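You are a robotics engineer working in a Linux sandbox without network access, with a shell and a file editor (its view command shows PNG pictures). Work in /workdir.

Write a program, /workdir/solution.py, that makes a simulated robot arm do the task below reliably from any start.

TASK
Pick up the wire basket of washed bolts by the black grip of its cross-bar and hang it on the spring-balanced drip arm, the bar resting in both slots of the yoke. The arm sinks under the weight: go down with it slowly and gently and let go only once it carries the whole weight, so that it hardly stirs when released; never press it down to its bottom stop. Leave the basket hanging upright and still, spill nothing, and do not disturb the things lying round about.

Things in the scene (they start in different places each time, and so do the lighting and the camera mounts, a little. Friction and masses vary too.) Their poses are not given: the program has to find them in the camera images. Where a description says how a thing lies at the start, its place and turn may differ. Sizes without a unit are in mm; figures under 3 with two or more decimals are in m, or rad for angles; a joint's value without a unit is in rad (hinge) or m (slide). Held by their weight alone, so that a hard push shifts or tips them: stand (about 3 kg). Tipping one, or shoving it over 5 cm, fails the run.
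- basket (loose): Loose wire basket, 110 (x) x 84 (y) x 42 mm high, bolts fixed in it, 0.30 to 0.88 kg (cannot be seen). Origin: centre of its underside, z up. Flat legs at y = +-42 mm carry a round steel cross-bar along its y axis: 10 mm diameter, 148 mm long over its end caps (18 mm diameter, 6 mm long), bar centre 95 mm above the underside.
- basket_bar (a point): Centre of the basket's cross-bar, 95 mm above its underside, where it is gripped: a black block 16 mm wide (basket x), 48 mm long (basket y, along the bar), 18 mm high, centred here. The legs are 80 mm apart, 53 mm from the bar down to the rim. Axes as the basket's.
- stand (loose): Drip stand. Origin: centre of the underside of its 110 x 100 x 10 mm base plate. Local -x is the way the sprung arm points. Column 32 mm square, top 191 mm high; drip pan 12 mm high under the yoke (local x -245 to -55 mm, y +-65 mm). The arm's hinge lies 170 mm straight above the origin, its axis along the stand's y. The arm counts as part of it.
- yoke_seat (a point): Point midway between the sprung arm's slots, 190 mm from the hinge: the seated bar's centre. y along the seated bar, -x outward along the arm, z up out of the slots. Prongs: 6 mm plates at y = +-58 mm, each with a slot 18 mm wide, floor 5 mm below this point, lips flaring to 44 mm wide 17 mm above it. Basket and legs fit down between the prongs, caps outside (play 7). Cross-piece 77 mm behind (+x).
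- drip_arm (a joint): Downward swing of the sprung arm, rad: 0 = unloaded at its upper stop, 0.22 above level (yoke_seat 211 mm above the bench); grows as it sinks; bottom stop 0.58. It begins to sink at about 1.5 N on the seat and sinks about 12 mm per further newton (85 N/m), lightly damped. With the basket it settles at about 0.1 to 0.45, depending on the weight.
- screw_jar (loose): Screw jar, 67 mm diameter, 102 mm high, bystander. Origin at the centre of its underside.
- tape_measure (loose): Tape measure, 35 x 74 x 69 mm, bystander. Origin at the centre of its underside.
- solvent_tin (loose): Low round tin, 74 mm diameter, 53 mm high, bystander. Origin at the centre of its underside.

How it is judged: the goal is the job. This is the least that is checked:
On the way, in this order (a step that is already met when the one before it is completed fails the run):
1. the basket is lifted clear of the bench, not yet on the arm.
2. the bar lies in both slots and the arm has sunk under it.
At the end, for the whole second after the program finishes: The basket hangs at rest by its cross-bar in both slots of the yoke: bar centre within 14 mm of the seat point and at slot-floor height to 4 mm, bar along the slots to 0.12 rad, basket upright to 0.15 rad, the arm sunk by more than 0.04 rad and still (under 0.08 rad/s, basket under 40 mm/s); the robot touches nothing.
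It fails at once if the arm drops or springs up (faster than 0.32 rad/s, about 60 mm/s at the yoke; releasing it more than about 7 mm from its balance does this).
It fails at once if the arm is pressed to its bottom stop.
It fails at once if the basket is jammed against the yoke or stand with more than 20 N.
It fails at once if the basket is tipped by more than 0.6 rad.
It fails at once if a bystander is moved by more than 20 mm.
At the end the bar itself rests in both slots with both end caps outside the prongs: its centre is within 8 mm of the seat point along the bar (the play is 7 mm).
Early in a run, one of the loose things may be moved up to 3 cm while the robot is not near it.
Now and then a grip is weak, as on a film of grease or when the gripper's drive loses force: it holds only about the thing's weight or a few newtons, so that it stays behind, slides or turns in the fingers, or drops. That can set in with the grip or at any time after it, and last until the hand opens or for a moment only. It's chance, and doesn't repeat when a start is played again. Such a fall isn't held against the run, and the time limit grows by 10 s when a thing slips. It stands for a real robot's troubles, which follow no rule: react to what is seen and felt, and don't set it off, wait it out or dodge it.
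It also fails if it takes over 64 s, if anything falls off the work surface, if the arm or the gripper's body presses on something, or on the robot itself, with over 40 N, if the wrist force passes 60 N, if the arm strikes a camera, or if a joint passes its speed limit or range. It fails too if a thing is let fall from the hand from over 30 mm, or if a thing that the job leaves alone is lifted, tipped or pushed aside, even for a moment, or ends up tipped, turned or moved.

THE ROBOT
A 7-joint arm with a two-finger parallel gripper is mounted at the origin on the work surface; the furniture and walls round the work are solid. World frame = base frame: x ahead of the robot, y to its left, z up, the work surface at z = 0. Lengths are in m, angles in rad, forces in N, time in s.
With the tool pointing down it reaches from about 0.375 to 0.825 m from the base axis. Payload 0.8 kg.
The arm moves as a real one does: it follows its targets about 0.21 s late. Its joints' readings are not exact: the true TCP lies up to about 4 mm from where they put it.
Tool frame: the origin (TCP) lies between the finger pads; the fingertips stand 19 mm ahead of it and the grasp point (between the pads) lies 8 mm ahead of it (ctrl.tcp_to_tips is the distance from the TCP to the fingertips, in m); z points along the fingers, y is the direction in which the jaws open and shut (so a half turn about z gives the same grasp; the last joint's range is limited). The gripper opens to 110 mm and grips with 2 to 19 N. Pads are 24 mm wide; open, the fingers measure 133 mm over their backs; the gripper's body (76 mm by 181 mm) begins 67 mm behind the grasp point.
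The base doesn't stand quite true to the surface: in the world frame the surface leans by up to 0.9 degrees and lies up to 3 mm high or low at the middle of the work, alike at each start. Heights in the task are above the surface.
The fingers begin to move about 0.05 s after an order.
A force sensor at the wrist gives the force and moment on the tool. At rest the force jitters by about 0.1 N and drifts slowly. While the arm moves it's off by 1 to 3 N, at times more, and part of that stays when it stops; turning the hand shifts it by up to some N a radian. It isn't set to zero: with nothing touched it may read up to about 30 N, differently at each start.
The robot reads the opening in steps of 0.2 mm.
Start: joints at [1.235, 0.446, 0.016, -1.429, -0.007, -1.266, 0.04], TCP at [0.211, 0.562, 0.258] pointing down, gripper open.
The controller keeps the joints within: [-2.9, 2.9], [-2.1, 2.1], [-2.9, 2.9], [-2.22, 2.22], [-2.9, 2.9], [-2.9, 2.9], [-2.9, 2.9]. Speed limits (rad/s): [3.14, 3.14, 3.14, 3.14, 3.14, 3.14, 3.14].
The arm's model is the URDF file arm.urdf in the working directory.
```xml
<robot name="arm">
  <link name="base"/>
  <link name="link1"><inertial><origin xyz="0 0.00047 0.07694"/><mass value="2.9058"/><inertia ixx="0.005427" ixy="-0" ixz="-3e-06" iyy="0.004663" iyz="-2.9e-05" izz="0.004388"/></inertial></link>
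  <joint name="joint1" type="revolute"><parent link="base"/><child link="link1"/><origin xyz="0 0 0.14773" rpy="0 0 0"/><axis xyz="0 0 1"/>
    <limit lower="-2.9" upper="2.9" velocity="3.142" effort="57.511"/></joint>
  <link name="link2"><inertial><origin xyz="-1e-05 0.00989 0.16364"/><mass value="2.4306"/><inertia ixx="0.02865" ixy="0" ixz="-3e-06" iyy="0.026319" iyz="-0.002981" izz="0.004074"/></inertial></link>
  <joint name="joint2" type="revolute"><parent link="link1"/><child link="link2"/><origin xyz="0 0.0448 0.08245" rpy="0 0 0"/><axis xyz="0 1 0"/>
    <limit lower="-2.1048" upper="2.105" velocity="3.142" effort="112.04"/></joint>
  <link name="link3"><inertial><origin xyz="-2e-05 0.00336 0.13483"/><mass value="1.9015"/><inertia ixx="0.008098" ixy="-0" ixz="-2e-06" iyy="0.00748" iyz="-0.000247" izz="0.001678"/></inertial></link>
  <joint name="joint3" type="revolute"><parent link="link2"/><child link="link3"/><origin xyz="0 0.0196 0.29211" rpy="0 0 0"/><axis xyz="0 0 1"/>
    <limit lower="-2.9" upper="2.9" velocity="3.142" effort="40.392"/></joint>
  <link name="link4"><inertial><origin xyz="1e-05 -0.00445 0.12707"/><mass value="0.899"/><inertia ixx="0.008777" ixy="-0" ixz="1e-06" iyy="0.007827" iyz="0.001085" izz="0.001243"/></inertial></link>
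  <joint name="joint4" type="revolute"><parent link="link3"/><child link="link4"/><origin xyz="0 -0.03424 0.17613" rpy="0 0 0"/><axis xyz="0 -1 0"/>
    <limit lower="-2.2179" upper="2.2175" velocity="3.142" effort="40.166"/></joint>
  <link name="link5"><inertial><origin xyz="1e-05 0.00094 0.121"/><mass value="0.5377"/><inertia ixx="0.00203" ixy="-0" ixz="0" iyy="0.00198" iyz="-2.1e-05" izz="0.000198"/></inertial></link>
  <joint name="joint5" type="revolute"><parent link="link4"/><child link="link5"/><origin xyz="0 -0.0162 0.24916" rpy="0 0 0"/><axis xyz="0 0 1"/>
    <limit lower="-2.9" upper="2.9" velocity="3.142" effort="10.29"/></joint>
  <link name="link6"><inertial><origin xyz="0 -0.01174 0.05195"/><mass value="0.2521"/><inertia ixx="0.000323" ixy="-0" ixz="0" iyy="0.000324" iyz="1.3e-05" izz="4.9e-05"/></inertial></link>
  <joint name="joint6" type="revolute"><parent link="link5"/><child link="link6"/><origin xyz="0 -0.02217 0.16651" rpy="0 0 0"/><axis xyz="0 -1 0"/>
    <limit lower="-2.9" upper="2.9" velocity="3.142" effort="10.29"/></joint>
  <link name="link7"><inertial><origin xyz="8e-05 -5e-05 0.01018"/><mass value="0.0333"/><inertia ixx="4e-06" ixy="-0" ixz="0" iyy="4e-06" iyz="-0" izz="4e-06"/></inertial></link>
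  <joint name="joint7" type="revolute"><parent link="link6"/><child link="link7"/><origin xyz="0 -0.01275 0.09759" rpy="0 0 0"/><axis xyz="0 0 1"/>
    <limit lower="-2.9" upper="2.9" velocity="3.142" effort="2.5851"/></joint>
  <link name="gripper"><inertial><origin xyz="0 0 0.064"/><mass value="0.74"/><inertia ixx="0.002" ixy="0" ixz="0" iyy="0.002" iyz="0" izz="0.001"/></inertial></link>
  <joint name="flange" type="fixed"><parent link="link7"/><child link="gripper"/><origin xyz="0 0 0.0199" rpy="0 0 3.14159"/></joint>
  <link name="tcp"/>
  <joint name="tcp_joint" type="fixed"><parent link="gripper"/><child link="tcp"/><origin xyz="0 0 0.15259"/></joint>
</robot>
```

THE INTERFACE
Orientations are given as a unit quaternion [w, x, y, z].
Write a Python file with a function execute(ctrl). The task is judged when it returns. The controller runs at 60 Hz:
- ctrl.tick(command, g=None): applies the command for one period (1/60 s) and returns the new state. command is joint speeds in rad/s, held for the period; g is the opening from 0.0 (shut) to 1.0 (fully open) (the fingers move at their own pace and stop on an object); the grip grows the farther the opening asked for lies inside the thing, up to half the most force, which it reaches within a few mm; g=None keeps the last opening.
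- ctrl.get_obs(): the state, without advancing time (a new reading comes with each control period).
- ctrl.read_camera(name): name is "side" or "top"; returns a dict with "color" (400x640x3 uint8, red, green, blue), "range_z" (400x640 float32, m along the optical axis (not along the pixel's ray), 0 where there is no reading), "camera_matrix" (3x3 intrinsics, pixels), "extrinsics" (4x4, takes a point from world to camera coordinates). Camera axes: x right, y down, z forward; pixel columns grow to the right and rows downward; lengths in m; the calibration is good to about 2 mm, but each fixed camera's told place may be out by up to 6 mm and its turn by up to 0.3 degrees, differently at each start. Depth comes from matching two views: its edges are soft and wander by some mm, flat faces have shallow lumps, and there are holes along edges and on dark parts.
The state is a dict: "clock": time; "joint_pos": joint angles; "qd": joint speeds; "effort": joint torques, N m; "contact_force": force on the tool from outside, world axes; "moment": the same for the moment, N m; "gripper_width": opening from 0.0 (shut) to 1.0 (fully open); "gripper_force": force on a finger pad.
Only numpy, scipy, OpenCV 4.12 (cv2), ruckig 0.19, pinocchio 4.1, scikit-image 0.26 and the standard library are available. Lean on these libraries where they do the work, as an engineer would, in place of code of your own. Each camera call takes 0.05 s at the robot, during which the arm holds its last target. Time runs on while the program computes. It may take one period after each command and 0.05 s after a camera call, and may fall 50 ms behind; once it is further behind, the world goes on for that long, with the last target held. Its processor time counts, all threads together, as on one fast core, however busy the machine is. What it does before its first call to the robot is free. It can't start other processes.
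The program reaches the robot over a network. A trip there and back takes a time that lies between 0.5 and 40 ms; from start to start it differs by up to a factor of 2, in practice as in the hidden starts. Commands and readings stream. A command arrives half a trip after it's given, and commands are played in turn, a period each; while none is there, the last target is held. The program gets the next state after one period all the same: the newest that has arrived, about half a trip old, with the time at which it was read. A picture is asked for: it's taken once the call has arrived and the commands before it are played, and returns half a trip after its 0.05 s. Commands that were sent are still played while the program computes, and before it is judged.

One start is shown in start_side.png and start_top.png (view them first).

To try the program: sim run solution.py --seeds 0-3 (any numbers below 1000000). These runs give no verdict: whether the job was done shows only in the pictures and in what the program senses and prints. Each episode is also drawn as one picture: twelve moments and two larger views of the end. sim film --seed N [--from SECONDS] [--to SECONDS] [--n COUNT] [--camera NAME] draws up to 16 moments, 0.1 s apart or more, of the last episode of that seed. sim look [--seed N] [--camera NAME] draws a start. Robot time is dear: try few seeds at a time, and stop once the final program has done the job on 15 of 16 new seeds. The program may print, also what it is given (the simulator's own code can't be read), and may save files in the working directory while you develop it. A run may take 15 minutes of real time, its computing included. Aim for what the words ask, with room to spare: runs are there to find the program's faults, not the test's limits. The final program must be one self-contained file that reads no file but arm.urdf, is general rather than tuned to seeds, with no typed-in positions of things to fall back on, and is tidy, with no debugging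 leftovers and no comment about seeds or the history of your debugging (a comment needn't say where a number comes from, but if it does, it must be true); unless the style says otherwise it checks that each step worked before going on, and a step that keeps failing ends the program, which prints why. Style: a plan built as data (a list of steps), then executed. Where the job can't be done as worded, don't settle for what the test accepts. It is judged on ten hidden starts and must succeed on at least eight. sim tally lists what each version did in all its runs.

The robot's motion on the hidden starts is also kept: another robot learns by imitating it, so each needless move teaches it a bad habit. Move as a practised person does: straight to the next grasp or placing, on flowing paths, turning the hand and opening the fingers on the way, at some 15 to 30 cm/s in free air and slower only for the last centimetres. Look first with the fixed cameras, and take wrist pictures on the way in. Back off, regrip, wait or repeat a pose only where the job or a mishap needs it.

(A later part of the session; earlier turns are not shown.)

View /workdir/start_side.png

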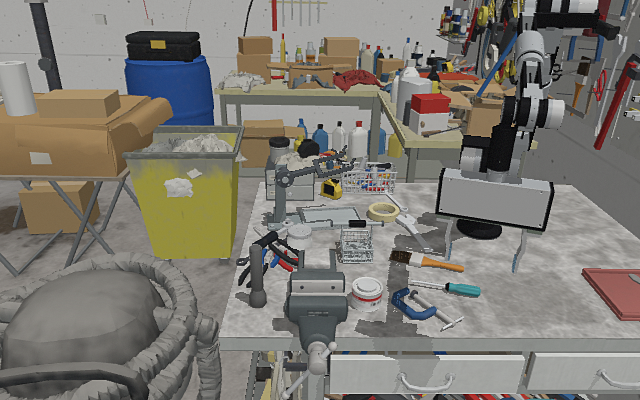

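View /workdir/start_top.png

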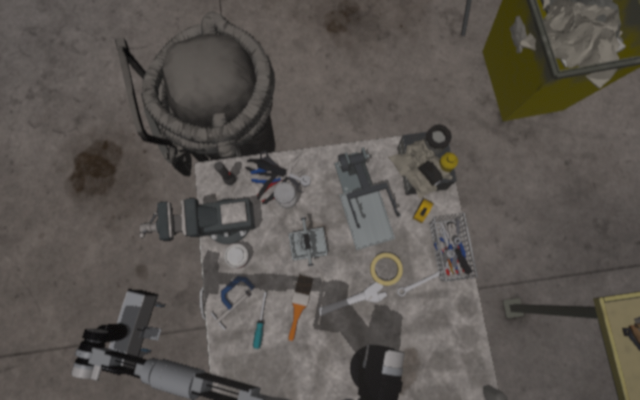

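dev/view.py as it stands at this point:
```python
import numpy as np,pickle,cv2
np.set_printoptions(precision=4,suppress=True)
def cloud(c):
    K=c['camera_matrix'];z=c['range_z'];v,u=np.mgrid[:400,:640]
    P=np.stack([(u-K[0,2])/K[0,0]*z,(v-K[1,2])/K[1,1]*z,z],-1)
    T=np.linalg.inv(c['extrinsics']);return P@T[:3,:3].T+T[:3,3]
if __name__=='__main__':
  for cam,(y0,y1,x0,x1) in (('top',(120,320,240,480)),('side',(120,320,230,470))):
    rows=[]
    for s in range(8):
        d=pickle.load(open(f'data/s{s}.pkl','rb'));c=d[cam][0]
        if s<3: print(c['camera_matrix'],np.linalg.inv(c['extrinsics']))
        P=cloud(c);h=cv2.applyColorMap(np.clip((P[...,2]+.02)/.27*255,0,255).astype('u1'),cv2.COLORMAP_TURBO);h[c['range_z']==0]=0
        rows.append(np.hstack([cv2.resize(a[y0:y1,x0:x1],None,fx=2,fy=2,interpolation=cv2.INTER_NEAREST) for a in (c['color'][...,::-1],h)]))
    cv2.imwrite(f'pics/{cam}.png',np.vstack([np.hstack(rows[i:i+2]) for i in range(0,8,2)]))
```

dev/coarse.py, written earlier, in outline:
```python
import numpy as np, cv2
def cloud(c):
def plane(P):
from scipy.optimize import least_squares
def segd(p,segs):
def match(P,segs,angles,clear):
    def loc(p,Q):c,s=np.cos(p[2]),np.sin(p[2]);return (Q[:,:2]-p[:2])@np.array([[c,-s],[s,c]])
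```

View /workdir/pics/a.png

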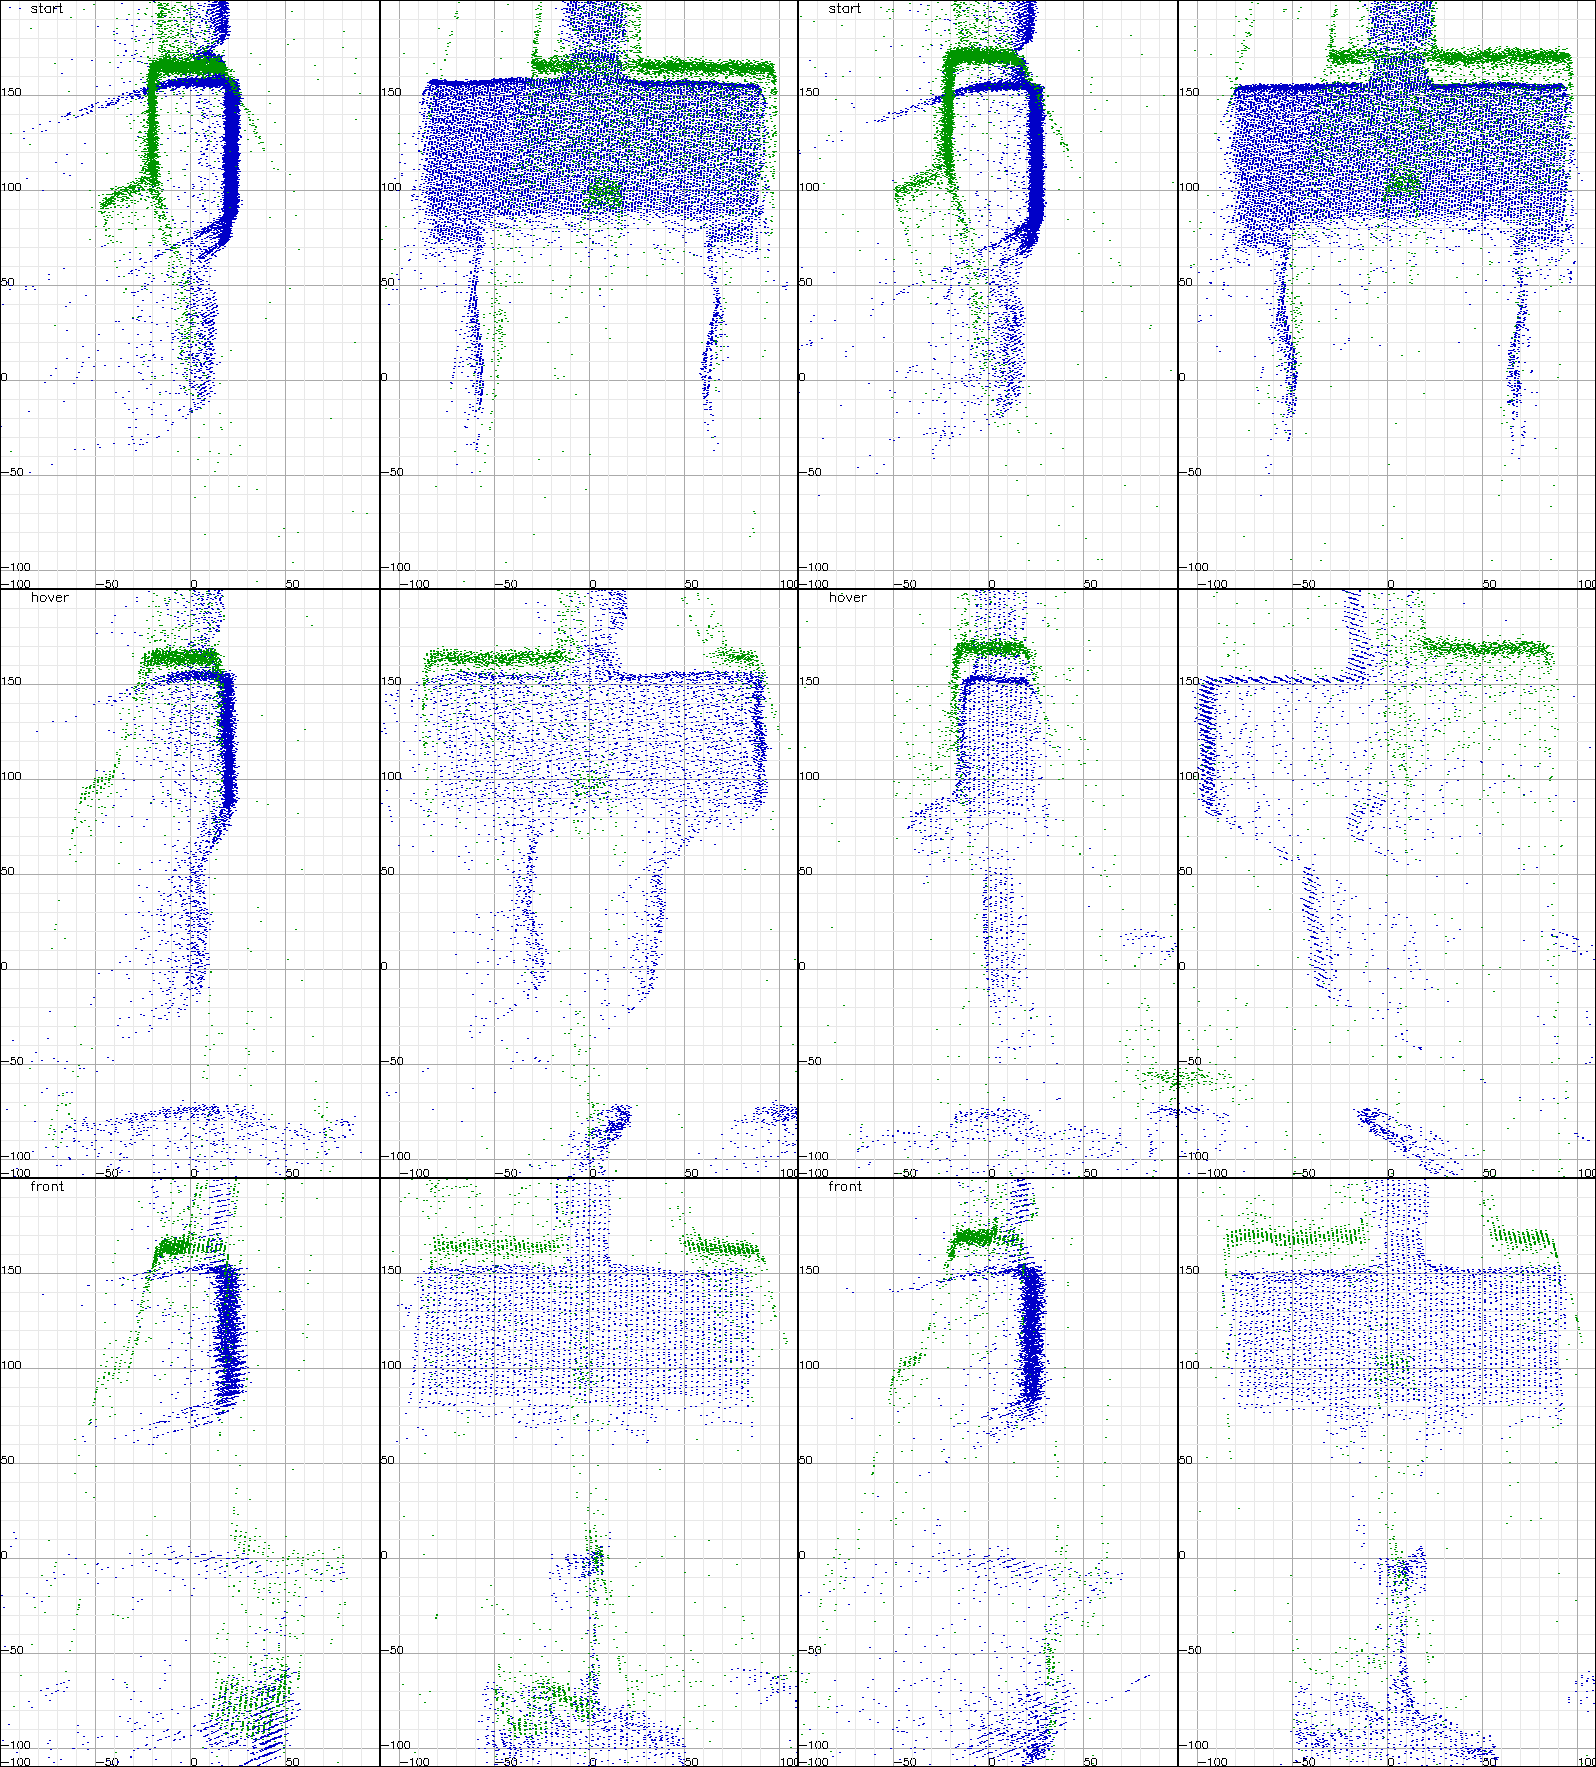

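```bash
cd /workdir; cat > dev/a4.py <<'E'
import sys; sys.path.insert(0,'dev')
from view import *
np.set_printoptions(linewidth=220)
d=pickle.load(open('data/s2.pkl','rb'))
for rows,cols in (((197,200),(353,366)),((197,200),(393,406)),((248,251),(308,322)),((168,170),(372,388))):
  for c in d['top']:
    P=cloud(c);h=np.where(c['range_z']>0,P[...,2]*1e3-11,-99).astype(int)
    print(h[rows[0]:rows[1],cols[0]:cols[1]])
  print(c['color'][rows[0]:rows[1],cols[0]:cols[1],1]);print()
print((d['top'][0]['color'].astype(int)-d['top'][1]['color']).std())
# ortho views
def ortho(c,z,w):
    x,y=np.mgrid[.70:.30:-.0008,.32:-.2:-.0008];P=np.stack([x,y,z+w[0]*x+w[1]*y+w[2],x*0+1],-1)@c['extrinsics'].T[:,:3]@c['camera_matrix'].T
    return cv2.remap(c['color'][...,::-1].copy(),(P[...,0]/P[...,2]).astype('f4'),(P[...,1]/P[...,2]).astype('f4'),cv2.INTER_CUBIC)
import coarse
R=[]
for s in (1,4,7):
  d=pickle.load(open(f'data/s{s}.pkl','rb'))
  R.append(np.hstack([ortho(d[c][0],z,coarse.plane(coarse.cloud(d[c][0]))) for c,z in(('top',0),('side',0),('top',.205))]))
cv2.imwrite('pics/a.png',np.vstack(R))
E
python3 dev/a4.py
```

View /workdir/pics/a.png

```text
[[  4   8   2  11  72 150 -99 -99  16   0   0   6   1]
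 [  8   9   2  16 -99 164 164 -99 -99   5   7  -1  -1]
 [ 12   5   2  22 -99 174 -99 -99 -99   8  -1   0   2]]
[[  8   3  12 -99 -99 166 -99  36  12   5   7  -3   0]
 [  8   1   8 -99 -99 185 -99 -99  18   5  -1   0  -5]
 [  8   2   5 -99 -99 201 -99 -99  12   4   0   8   6]]
[[  2   7   7 -99 -99 -99 -99 -99  19   2   2   1   0]
 [  6   6   7 -99 -99 172 -99 -99 -99   6   2   6   1]
 [  7   7  10 -99 -99 189 -99 -99  21   3   2   4   3]]
[[108  95  92 103  95  76  81 106 121 123 122 122 123]
 [107  96  92 103  96  75  76 100 118 122 121 122 123]
 [107  95  92 103  95  72  68  92 115 122 122 123 123]]

[[  8   1   0  29 -99 157 168 -99 -99   5   3  -6  -1]
 [ -2   1   0  12 -99 -99 178 -99 115  40   0  -2  -1]
 [  3   4   0   5  36 -99 184 204 165  66   6  -5  -3]]
[[  9  -2   3   2 -99 -99 164 -99 -99  19   0   0  -4]
 [  3  13   4   0   7 -99 -99 -99 -99 -99  12   2  -3]
 [  7   0   2  -3   4 -99 -99 194 -99 -99 -99  -2   0]]
[[  0   0   6 -99 -99 -99 -99 -99 -99  14   3   0  -5]
 [  9  -7   5  15 -99 -99 -99 -99 -99  35  -1  -1   0]
 [  3   5   0   4 -99 -99 199 204 -99 -99   8   0   0]]
[[65 72 75 73 61 55 54 57 63 66 65 66 69]
 [60 62 64 62 55 52 53 55 60 66 67 65 67]
 [61 61 63 61 55 50 51 52 58 66 68 68 68]]

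[[ 14  16 -99 -99  77  94  84  62  35  26  25  23  18  15]
 [  0   5   9  34  70  94  79 -99  24  18  16  21  19  16]
 [  1   3   5  23  63  82  81 -99  17  -1  -1   8   4   9]]
[[  7  12  27 -99  93  86 -99  31  25  20  18  20  28  20]
 [ -1   2  20 -99  84  81 -99   9   7   3   8   6  16  13]
 [  0   4  24 -99  90  73 -99   7   0  -6   0  -1   7  -5]]
[[  5  12 -99 -99  94  88 -99  21  21  26  28  20  19  19]
 [  1   3  15 -99  88  81 -99  14   8  14  14  11  18  15]
 [ -3   4 -99 -99  87  73 -99  10  -1   4   1   7   3   7]]
[[104  96  94 101 116 121  99  68  59  67  76  81  86  90]
 [105 100  98 104 117 115  95  72  65  68  70  73  75  75]
 [112 111 109 111 118 111  93  85  84  85  85  86  83  81]]

[[ 24 -99 -99 168 178 181 179 179 172 -99 -99  14  11  11   6   0]
 [ 13 -99 -99 154 175 180 179 182 175 -99 -99  12   9   4   0   3]]
[[ 14 -99 -99 -99 172 173 180 174 179 -99 -99  10   9  10   7   0]
 [ 12 -99 -99 -99 162 178 177 176 175 -99 -99  11   9  10   8   7]]
[[ 22 -99 -99 168 177 174 184 174 164 -99 -99  17   5   6  11   3]
 [ 11 -99 -99 -99 176 180 178 178 165 -99  51  12  13   7   8   6]]
[[71 61 54 52 53 52 51 50 48 48 50 52 51 52 54 56]
 [87 70 57 53 52 52 51 50 48 47 50 52 52 52 53 58]]

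0.7183021621065666
```

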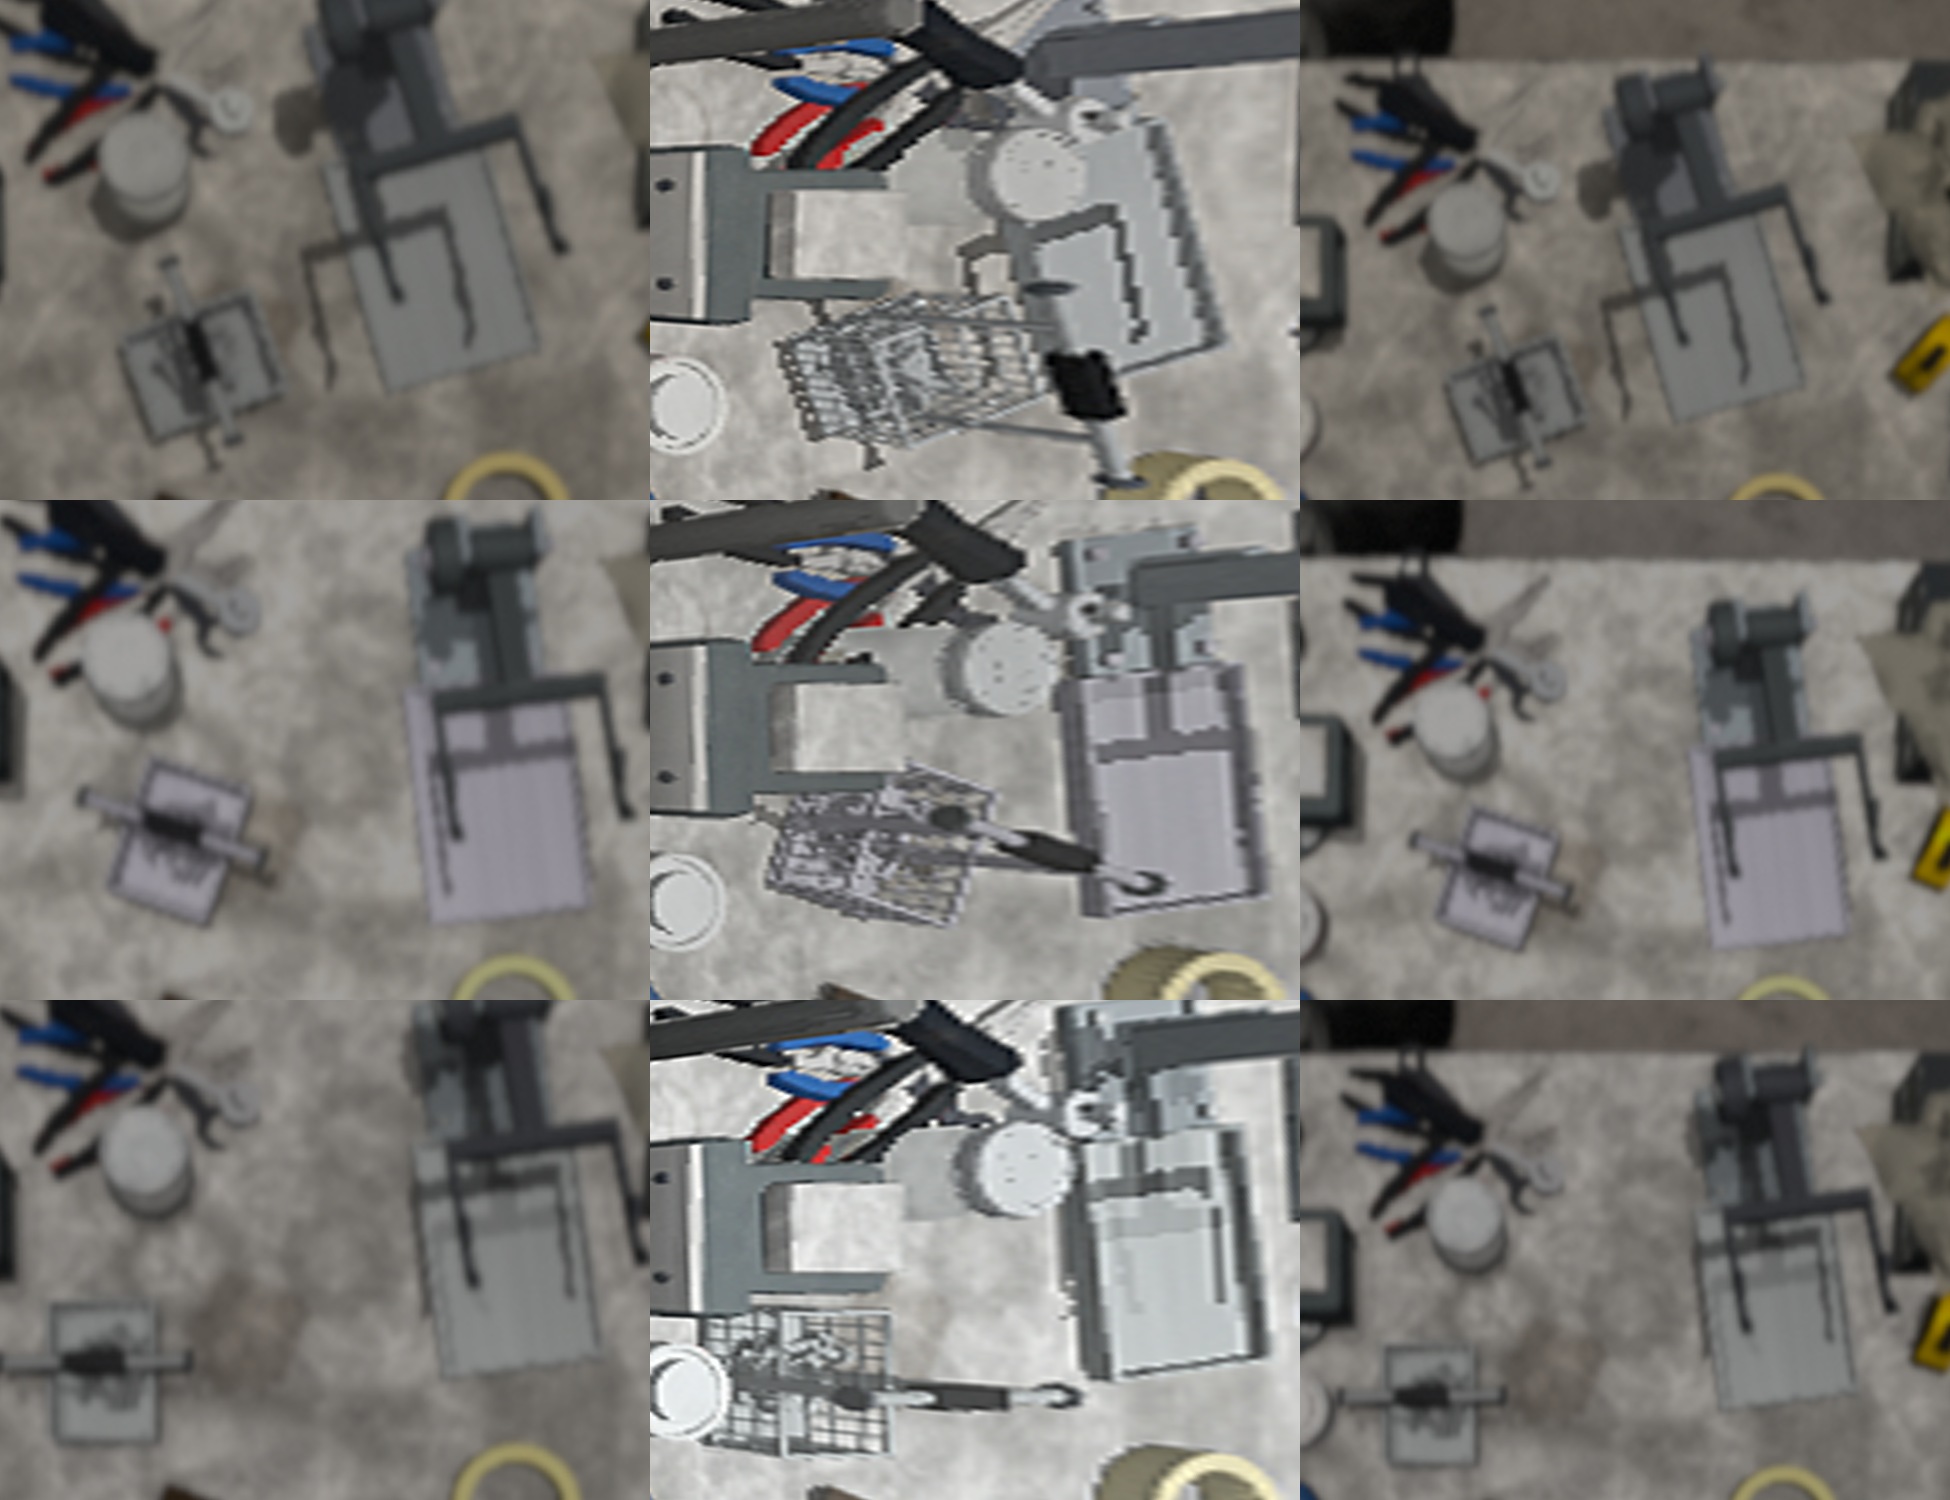

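```bash
cd /workdir; cat > dev/percep.py <<'E'
import cv2
import numpy as np
from scipy.optimize import least_squares
from scipy.spatial.transform import Rotation

cv2.setNumThreads(1)

BAR_HEIGHT = 0.095
ARM_LENGTH, HINGE_HEIGHT, ARM_RAISED = 0.190, 0.170, 0.22
SEAT_HEIGHT = HINGE_HEIGHT + ARM_LENGTH * np.sin(ARM_RAISED)
WORK_CENTRE = np.array([0.5, 0.0, 0.0])
WORK_AREA = np.array([[0.2, -0.5], [0.85, 0.55]])


def turn(yaw):
    c, s = np.cos(yaw), np.sin(yaw)
    return np.array([[c, -s, 0.0], [s, c, 0.0], [0.0, 0.0, 1.0]])


class Shape:
    """Boxes, each (x0, x1, y0, y1, z0, z1) in mm, pitched as a whole about y."""

    def __init__(self, boxes, pitch=0.0):
        self.boxes = np.array(boxes, float).reshape(-1, 3, 2) / 1000
        self.pitch = Rotation.from_rotvec([0, pitch, 0]).as_matrix()
        pick = np.array(list(np.ndindex(2, 2, 2)))
        self.corners = self.boxes[:, np.arange(3), pick] @ self.pitch.T

    def placed(self, pose):
        return self.corners @ turn(pose[3]).T + pose[:3]

    def offset(self, points, pose):
        """Vector to each point from the nearest point of the shape."""
        R = turn(pose[3]) @ self.pitch
        local = ((points - pose[:3]) @ R)[:, None]
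        gap = local - np.clip(local, self.boxes[..., 0], self.boxes[..., 1])
        return gap[np.arange(len(gap)), np.einsum('pbi,pbi->pb', gap, gap).argmin(1)] @ R.T


def mirrored(x0, x1, y0, y1, z0, z1):
    return [(x0, x1, y0, y1, z0, z1), (x0, x1, -y1, -y0, z0, z1)]


HANDLE_BOXES = ([(-4.5, 4.5, -68, 68, -4.5, 4.5), (-8, 8, -24, 24, -9, 9)]
                + mirrored(-8, 8, 68, 74, -8, 8) + mirrored(-6, 6, 40, 43, -35, 0))
HANDLE = Shape(HANDLE_BOXES)
BASKET = Shape(HANDLE_BOXES + [(-55, 55, -42, 42, -95, -53)])
YOKE = Shape([(71, 83, -61, 61, -15, -1), (83, 170, -10, 10, -12, 2)]
             + mirrored(-16, 77, 55, 61, -15, -5) + mirrored(9, 24, 55, 61, -5, 15)
             + mirrored(-24, -9, 55, 61, -5, 15), pitch=ARM_RAISED)
HAND = Shape([(-90.5, 90.5, -20.5, 20.5, 82, 160)])


def bench_plane(shot):
    """Rotation that levels the bench as this picture shows it, and a point on the bench."""
    points = View([shot], (np.eye(3), np.zeros(3))).points[0, ::3, ::3].reshape(-1, 3)
    points = points[(abs(points[:, 2]) < 0.03) & in_work_area(points)] - WORK_CENTRE
    A = np.c_[points[:, :2], np.ones(len(points))]
    w = np.array([0, 0, np.median(points[:, 2])])
    for band in (0.012, 0.008, 0.006, 0.005, 0.005, 0.005):
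        on = abs(points[:, 2] - A @ w) < band
        w = np.linalg.lstsq(A[on], points[on, 2], rcond=None)[0]
    return w


def levelling(plane):
    """Rotation and shift that take world points to a frame with the given plane at z = 0."""
    R = Rotation.from_rotvec([-plane[1], plane[0], 0]).as_matrix()
    return R, WORK_CENTRE - R @ (WORK_CENTRE + [0, 0, plane[2]])


def in_work_area(points):
    return ((points[:, :2] > WORK_AREA[0]) & (points[:, :2] < WORK_AREA[1])).all(1)


class View:
    """Depth pictures from one camera, in that camera's levelled frame."""

    def __init__(self, shots, level):
        self.K = shots[0]['camera_matrix']
        T = np.linalg.inv(shots[0]['extrinsics'])
        self.R, self.eye = level[0] @ T[:3, :3], level[0] @ T[:3, 3] + level[1]
        self.depth = np.array([s['range_z'] for s in shots])

    def project(self, points):
        p = (points - self.eye) @ self.R @ self.K.T
        return p[..., :2] / p[..., 2:]

    def window(self, points, margin):
        """Corner, rays and depths (NaN in holes) of the part of the picture round some points."""
        uv = self.project(points.reshape(-1, 3))
        size = self.depth.shape[:0:-1]
        lo = np.clip(uv.min(0) - margin, 0, np.subtract(size, 2)).astype(int)
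        hi = np.clip(uv.max(0) + margin, lo + 2, size).astype(int)
        u, v = np.meshgrid(np.arange(lo[0], hi[0]), np.arange(lo[1], hi[1]))
        rays = np.dstack([u, v, np.ones_like(u)]) @ (self.R @ np.linalg.inv(self.K)).T
        depth = self.depth[:, lo[1]:hi[1], lo[0]:hi[0]]
        return lo, rays, np.where(depth > 0, depth, np.nan)

    def cloud(self, lo, hi):
        """The points seen inside a box."""
        _, rays, depth = self.window(np.array(np.meshgrid(*zip(lo, hi))).T, 1)
        points = (self.eye + depth[..., None] * rays).reshape(-1, 3)
        return points[((points > lo) & (points < hi)).all(1)]

    def silhouette(self, shape, pose, corner, size):
        """The shape's outline, as soft as the depth picture's edges."""
        fine = 4
        canvas = np.zeros((size[0] * fine, size[1] * fine), np.uint8)
        for uv in (self.project(shape.placed(pose)) - corner + 0.5) * fine - 0.5:
            cv2.fillConvexPoly(canvas, cv2.convexHull(np.int32(uv * 16)), 255, cv2.LINE_AA, 4)
        coarse = cv2.resize(canvas, size[::-1], interpolation=cv2.INTER_AREA)
        return cv2.GaussianBlur(coarse.astype(np.float32) / 255, (0, 0), 1.0)

    def evidence(self, shape, pose, ignore=()):
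        """Per pixel: how surely it shows the shape, and whether it can tell."""
        corner, rays, depth = self.window(shape.placed(pose), 10)
        size = rays.shape[:2]
        near = cv2.dilate(np.uint8(self.silhouette(shape, pose, corner, size) > 0.2), DISC[6]) > 0
        points = self.eye + depth[:, near, None] * rays[near]
        gap = shape.offset(np.nan_to_num(points).reshape(-1, 3), pose).reshape(points.shape)
        hole = np.isnan(depth[:, near])
        shown, hidden = np.zeros(size), np.zeros(size, np.uint8)
        shown[near] = np.where(hole, 0.5, np.clip((0.06 - np.linalg.norm(gap, axis=-1)) / 0.04, 0, 1)).mean(0)
        hidden[near] = (~hole & (gap @ self.R[:, 2] < -0.04)).any(0)
        hidden = cv2.dilate(hidden, DISC[3]) > 0
        for other, other_pose in ignore:
            hidden |= self.silhouette(other, other_pose, corner, size) > 0.03
        return corner, shown, near & ~hidden

    def fit(self, shape, pose, free, ignore=()):
        """Refine the `free` components of pose (x, y, z, yaw); return it and the match, at most 1."""
        pose = np.array(pose, float)
        steps = np.diag([0.001, 0.001, 0.001, 0.015])[list(free)]
        for _ in range(2):
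            corner, shown, usable = self.evidence(shape, pose, ignore)
            if usable.sum() < 50:
                return pose, 0.0
            draw = lambda p: self.silhouette(shape, p, corner, shown.shape)[usable]
            for _ in range(4):
                drawn = draw(pose)
                J = np.array([draw(pose + s) - draw(pose - s) for s in steps]).T / 2
                move = np.linalg.solve(J.T @ J + 0.01 * np.eye(len(steps)), J.T @ (shown[usable] - drawn))
                pose += np.clip(1.3 * move, -4, 4) @ steps
                if abs(move).max() < 0.15:
                    break
        return pose, float(np.corrcoef(drawn, shown[usable])[0, 1])


DISC = {r: cv2.getStructuringElement(cv2.MORPH_ELLIPSE, (2 * r + 1, 2 * r + 1)) for r in (3, 6)}


def bench_plane(shot):
    """Slopes and height at the middle of the work of the bench, as one picture shows it."""
    view = View([shot], (np.eye(3), np.zeros(3)))
    points = view.cloud(np.r_[WORK_AREA[0], -0.03], np.r_[WORK_AREA[1], 0.03])[::2] - WORK_CENTRE
    A = np.c_[points[:, :2], np.ones(len(points))]
    w = np.array([0, 0, np.median(points[:, 2])])
    for band in (0.012, 0.008, 0.006, 0.005, 0.005, 0.005):
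        on = abs(points[:, 2] - A @ w) < band
        w = np.linalg.lstsq(A[on], points[on, 2], rcond=None)[0]
    return w


class Finder:
    """Finds a thin shape at a known height by matching its plan against the points at that height."""
    CELL, STEP = 0.004, np.radians(5)

    def __init__(self, shape, height, band):
        self.shape, self.height, self.band = shape, height, band
        half = int(abs(shape.corners[..., :2]).max() / self.CELL) + 8
        cells = np.mgrid[-half:half + 1, -half:half + 1].reshape(2, -1).T * self.CELL
        flat = shape.corners[..., :2]
        self.templates = []
        for yaw in np.arange(72) * self.STEP:
            local = (cells @ turn(yaw)[:2, :2])[:, None]
            gap = np.linalg.norm(local - np.clip(local, flat.min(1), flat.max(1)), axis=-1).min(1)
            weight = (gap < 0.003) - 0.7 * ((gap > 0.012) & (gap < 0.028))
            self.templates.append(np.float32(weight / (gap < 0.003).sum()).reshape(2 * half + 1, -1))
        self.half = half

    def search(self, view, lo, hi, yaws, height=None):
        height = self.height if height is None else height
        pad = self.half * self.CELL
        origin, end = np.asarray(lo) - pad, np.asarray(hi) + pad
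        points = view.cloud(np.r_[origin, height + self.band[0]], np.r_[end, height + self.band[1]])
        points += (points - view.eye) * ((height - points[:, 2:]) / (points[:, 2:] - view.eye[2]))
        edges = [np.arange(a - self.CELL / 2, b + self.CELL, self.CELL) for a, b in zip(origin, end)]
        grid = np.float32(np.histogram2d(points[:, 0], points[:, 1], edges)[0] > 0)
        best = (-np.inf, None)
        for k in range(round(yaws[0] / self.STEP), round(yaws[1] / self.STEP) + 1):
            _, score, _, (j, i) = cv2.minMaxLoc(cv2.matchTemplate(grid, self.templates[k % 72], cv2.TM_CCORR))
            if score > best[0]:
                best = score, [lo[0] + i * self.CELL, lo[1] + j * self.CELL, height, k * self.STEP]
        return np.array(best[1]), best[0]
E
cat > dev/t1.py <<'E'
import sys,pickle,time; sys.path.insert(0,'dev')
from percep import *
np.set_printoptions(precision=1,suppress=True,linewidth=170)
FB=Finder(HANDLE,BAR_HEIGHT,(-.025,.03));FY=Finder(YOKE,SEAT_HEIGHT,(-.05,.03))
def over(shot,v,items,centre,S=6,R=45):
    u=v.project(centre);M=np.array([[S,0,S*(R-u[0])],[0,S,S*(R-u[1])]])
    im=cv2.warpAffine(shot['color'][...,::-1].copy(),M,(2*R*S,2*R*S),flags=cv2.INTER_CUBIC);im=cv2.convertScaleAbs(im,alpha=1.4)
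    for sh,p in items:
        for uv in v.project(sh.placed(p)): cv2.polylines(im,[cv2.convexHull(np.int32(uv*S+M[:,2]))],1,(0,0,255))
    return im
if __name__=='__main__':
  ims=[]
  for s in range(8):
    d=pickle.load(open(f'data/s{s}.pkl','rb'));R={}
    for cam in('top','side'):
        t=time.time();lv=levelling(bench_plane(d[cam][0]));v=View(d[cam],lv);t1=time.time()
        if cam=='top':
            b,sb=FB.search(v,*WORK_AREA,(-1.57,1.5));y,sy=FY.search(v,*WORK_AREA,(-1.2,1.2))
        else:
            b,sb=FB.search(v,b[:2]-.04,b[:2]+.04,b[3]+np.array([-.4,.4]))
        t2=time.time()
        b,qb=v.fit(HANDLE,b,(0,1,3));t3=time.time();y,qy=v.fit(YOKE,y,(0,1,3))
        sd=[np.std([View([c],lv).fit(S,p,(0,1,3))[0] for c in d[cam]],0,ddof=1)[[0,1,3]]*1e3 for S,p in((HANDLE,b),(YOKE,y))]
        print(s,cam,b*1e3,y*1e3,'%.2f %.2f %.2f %.2f'%(sb,sy,qb,qy),*sd,np.diff([t,t1,t2,t3])*1e3);R[cam]=np.r_[b,y]
        if s in(1,2,4): ims.append(np.hstack([over(d[cam][0],v,[(HANDLE,b)],b[:3],5,40)[:400],over(d[cam][0],v,[(YOKE,y)],y[:3]+[.06,0,0],5,40)]))
    print('   diff',(R['side']-R['top'])*1e3)
  cv2.imwrite('pics/a.png',np.vstack([np.hstack(ims[i:i+2]) for i in(0,2,4)]))
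E
OMP_NUM_THREADS=1 python3 dev/t1.py
```

View /workdir/pics/a.png

```text
0 top [ 628.7  186.5   95.  -515.5] [445.4 -88.5 211.5 -49.7] 0.79 0.54 0.56 0.81 [ 2.5  4.1 24.6] [0.2 0.2 1.5] [ 10.8 127.6   6.1]
0 side [ 626.7  222.8   95.  -617.2] [440.6 -76.5 211.5  -3.9] 0.51 0.54 0.55 0.65 [ 1.6  1.8 19.5] [1.2 1.6 7.6] [5.7 5.6 7.3]
   diff [  -1.9   36.3    0.  -101.7   -4.8   12.     0.    45.8]
1 top [ 623.1  196.4   95.  -517. ] [467.  -33.9 211.5 290.2] 0.75 0.52 0.55 0.82 [ 2.6  3.8 16.2] [0.3 0.4 5. ] [  6.9 108.3   5.9]
1 side [ 623.5  222.5   95.  -825.3] [470.  -29.5 211.5 297.3] 0.36 0.52 0.49 0.65 [1.2 2.4 9.6] [1.2 0.7 4. ] [5.7 5.7 7.5]
   diff [   0.4   26.1    0.  -308.2    3.     4.3    0.     7.1]
2 top [ 633.   193.1   95.  -531. ] [473.3 -56.7 211.5 -33.8] 0.77 0.56 0.59 0.81 [ 0.3  0.8 19.7] [0.9 0.7 3.4] [ 6.8 97.5  5.9]
2 side [ 625.3  204.    95.  -565.3] [480.6 -37.9 211.5  54.2] 0.52 0.56 0.43 0.64 [0.6 1.  4. ] [ 0.8  1.  14.2] [5.6 5.2 7.1]
   diff [ -7.7  10.9   0.  -34.3   7.3  18.8   0.   88. ]
3 top [ 628.   183.9   95.  -510.1] [455.7 -76.7 211.5 156.3] 0.77 0.50 0.57 0.80 [ 1.2  1.9 20.4] [0.5 0.4 2.1] [ 7.  98.1  5.6]
3 side [ 625.2  218.2   95.  -689.5] [456.  -58.5 211.5 208.5] 0.40 0.50 0.49 0.62 [ 1.3  1.9 12.2] [ 0.6  3.  22. ] [5.5 5.3 7.2]
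   diff [  -2.8   34.2    0.  -179.4    0.3   18.2    0.    52.1]
4 top [ 622.6  188.2   95.  -526.5] [433.1 -80.9 211.5 130.7] 0.73 0.52 0.55 0.81 [ 4.4  4.6 48.8] [0.3 0.3 2. ] [ 6.9 99.2  7. ]
4 side [ 626.5  216.4   95.  -694.1] [439.9 -70.6 211.5 163.6] 0.41 0.52 0.48 0.62 [2.8 4.1 8. ] [ 1.1  2.1 21.9] [5.4 5.4 7.1]
   diff [   3.9   28.2    0.  -167.6    6.8   10.2    0.    32.9]
5 top [428.8 225.5  95.  959.4] [  516.3  -162.5   211.5 -1226.9] 0.66 0.53 0.87 0.42 [ 0.1  0.6 12.7] [0.9 0.1 2.6] [ 6.4 91.8  6.3]
5 side [428.6 231.3  95.  946.5] [  515.1  -136.5   211.5 -1245.9] 0.71 0.53 0.85 0.27 [ 0.6  0.8 13.2] [  7.5   8.1 122.1] [5.8 5.6 5.5]
   diff [ -0.3   5.7   0.  -12.9  -1.2  26.    0.  -19. ]
6 top [ 628.3  188.6   95.  -512.1] [464.2 -64.8 211.5  78.5] 0.69 0.56 0.56 0.81 [ 0.4  0.9 24.5] [0.2 0.2 6.9] [ 6.7 99.6  5.6]
6 side [ 619.1  206.3   95.  -673.6] [460.3 -45.1 211.5  82. ] 0.36 0.56 0.46 0.65 [ 0.5  2.4 16.5] [ 1.5  2.  12.4] [6.2 5.6 7.2]
   diff [  -9.2   17.8    0.  -161.5   -3.9   19.7    0.     3.5]
7 top [ 629.6  190.8   95.  -476.4] [470.8 -88.  211.5 135.3] 0.74 0.56 0.53 0.79 [ 3.2  2.5 17.4] [0.4 0.4 8.1] [  7.9 121.2   7.1]
7 side [ 617.6  208.8   95.  -655.7] [470.5 -68.2 211.5 159.6] 0.39 0.56 0.41 0.63 [1.  2.7 0.6] [ 1.1  1.3 15.3] [5.6 5.2 7.3]
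   diff [ -12.    18.     0.  -179.3   -0.2   19.8    0.    24.3]
```

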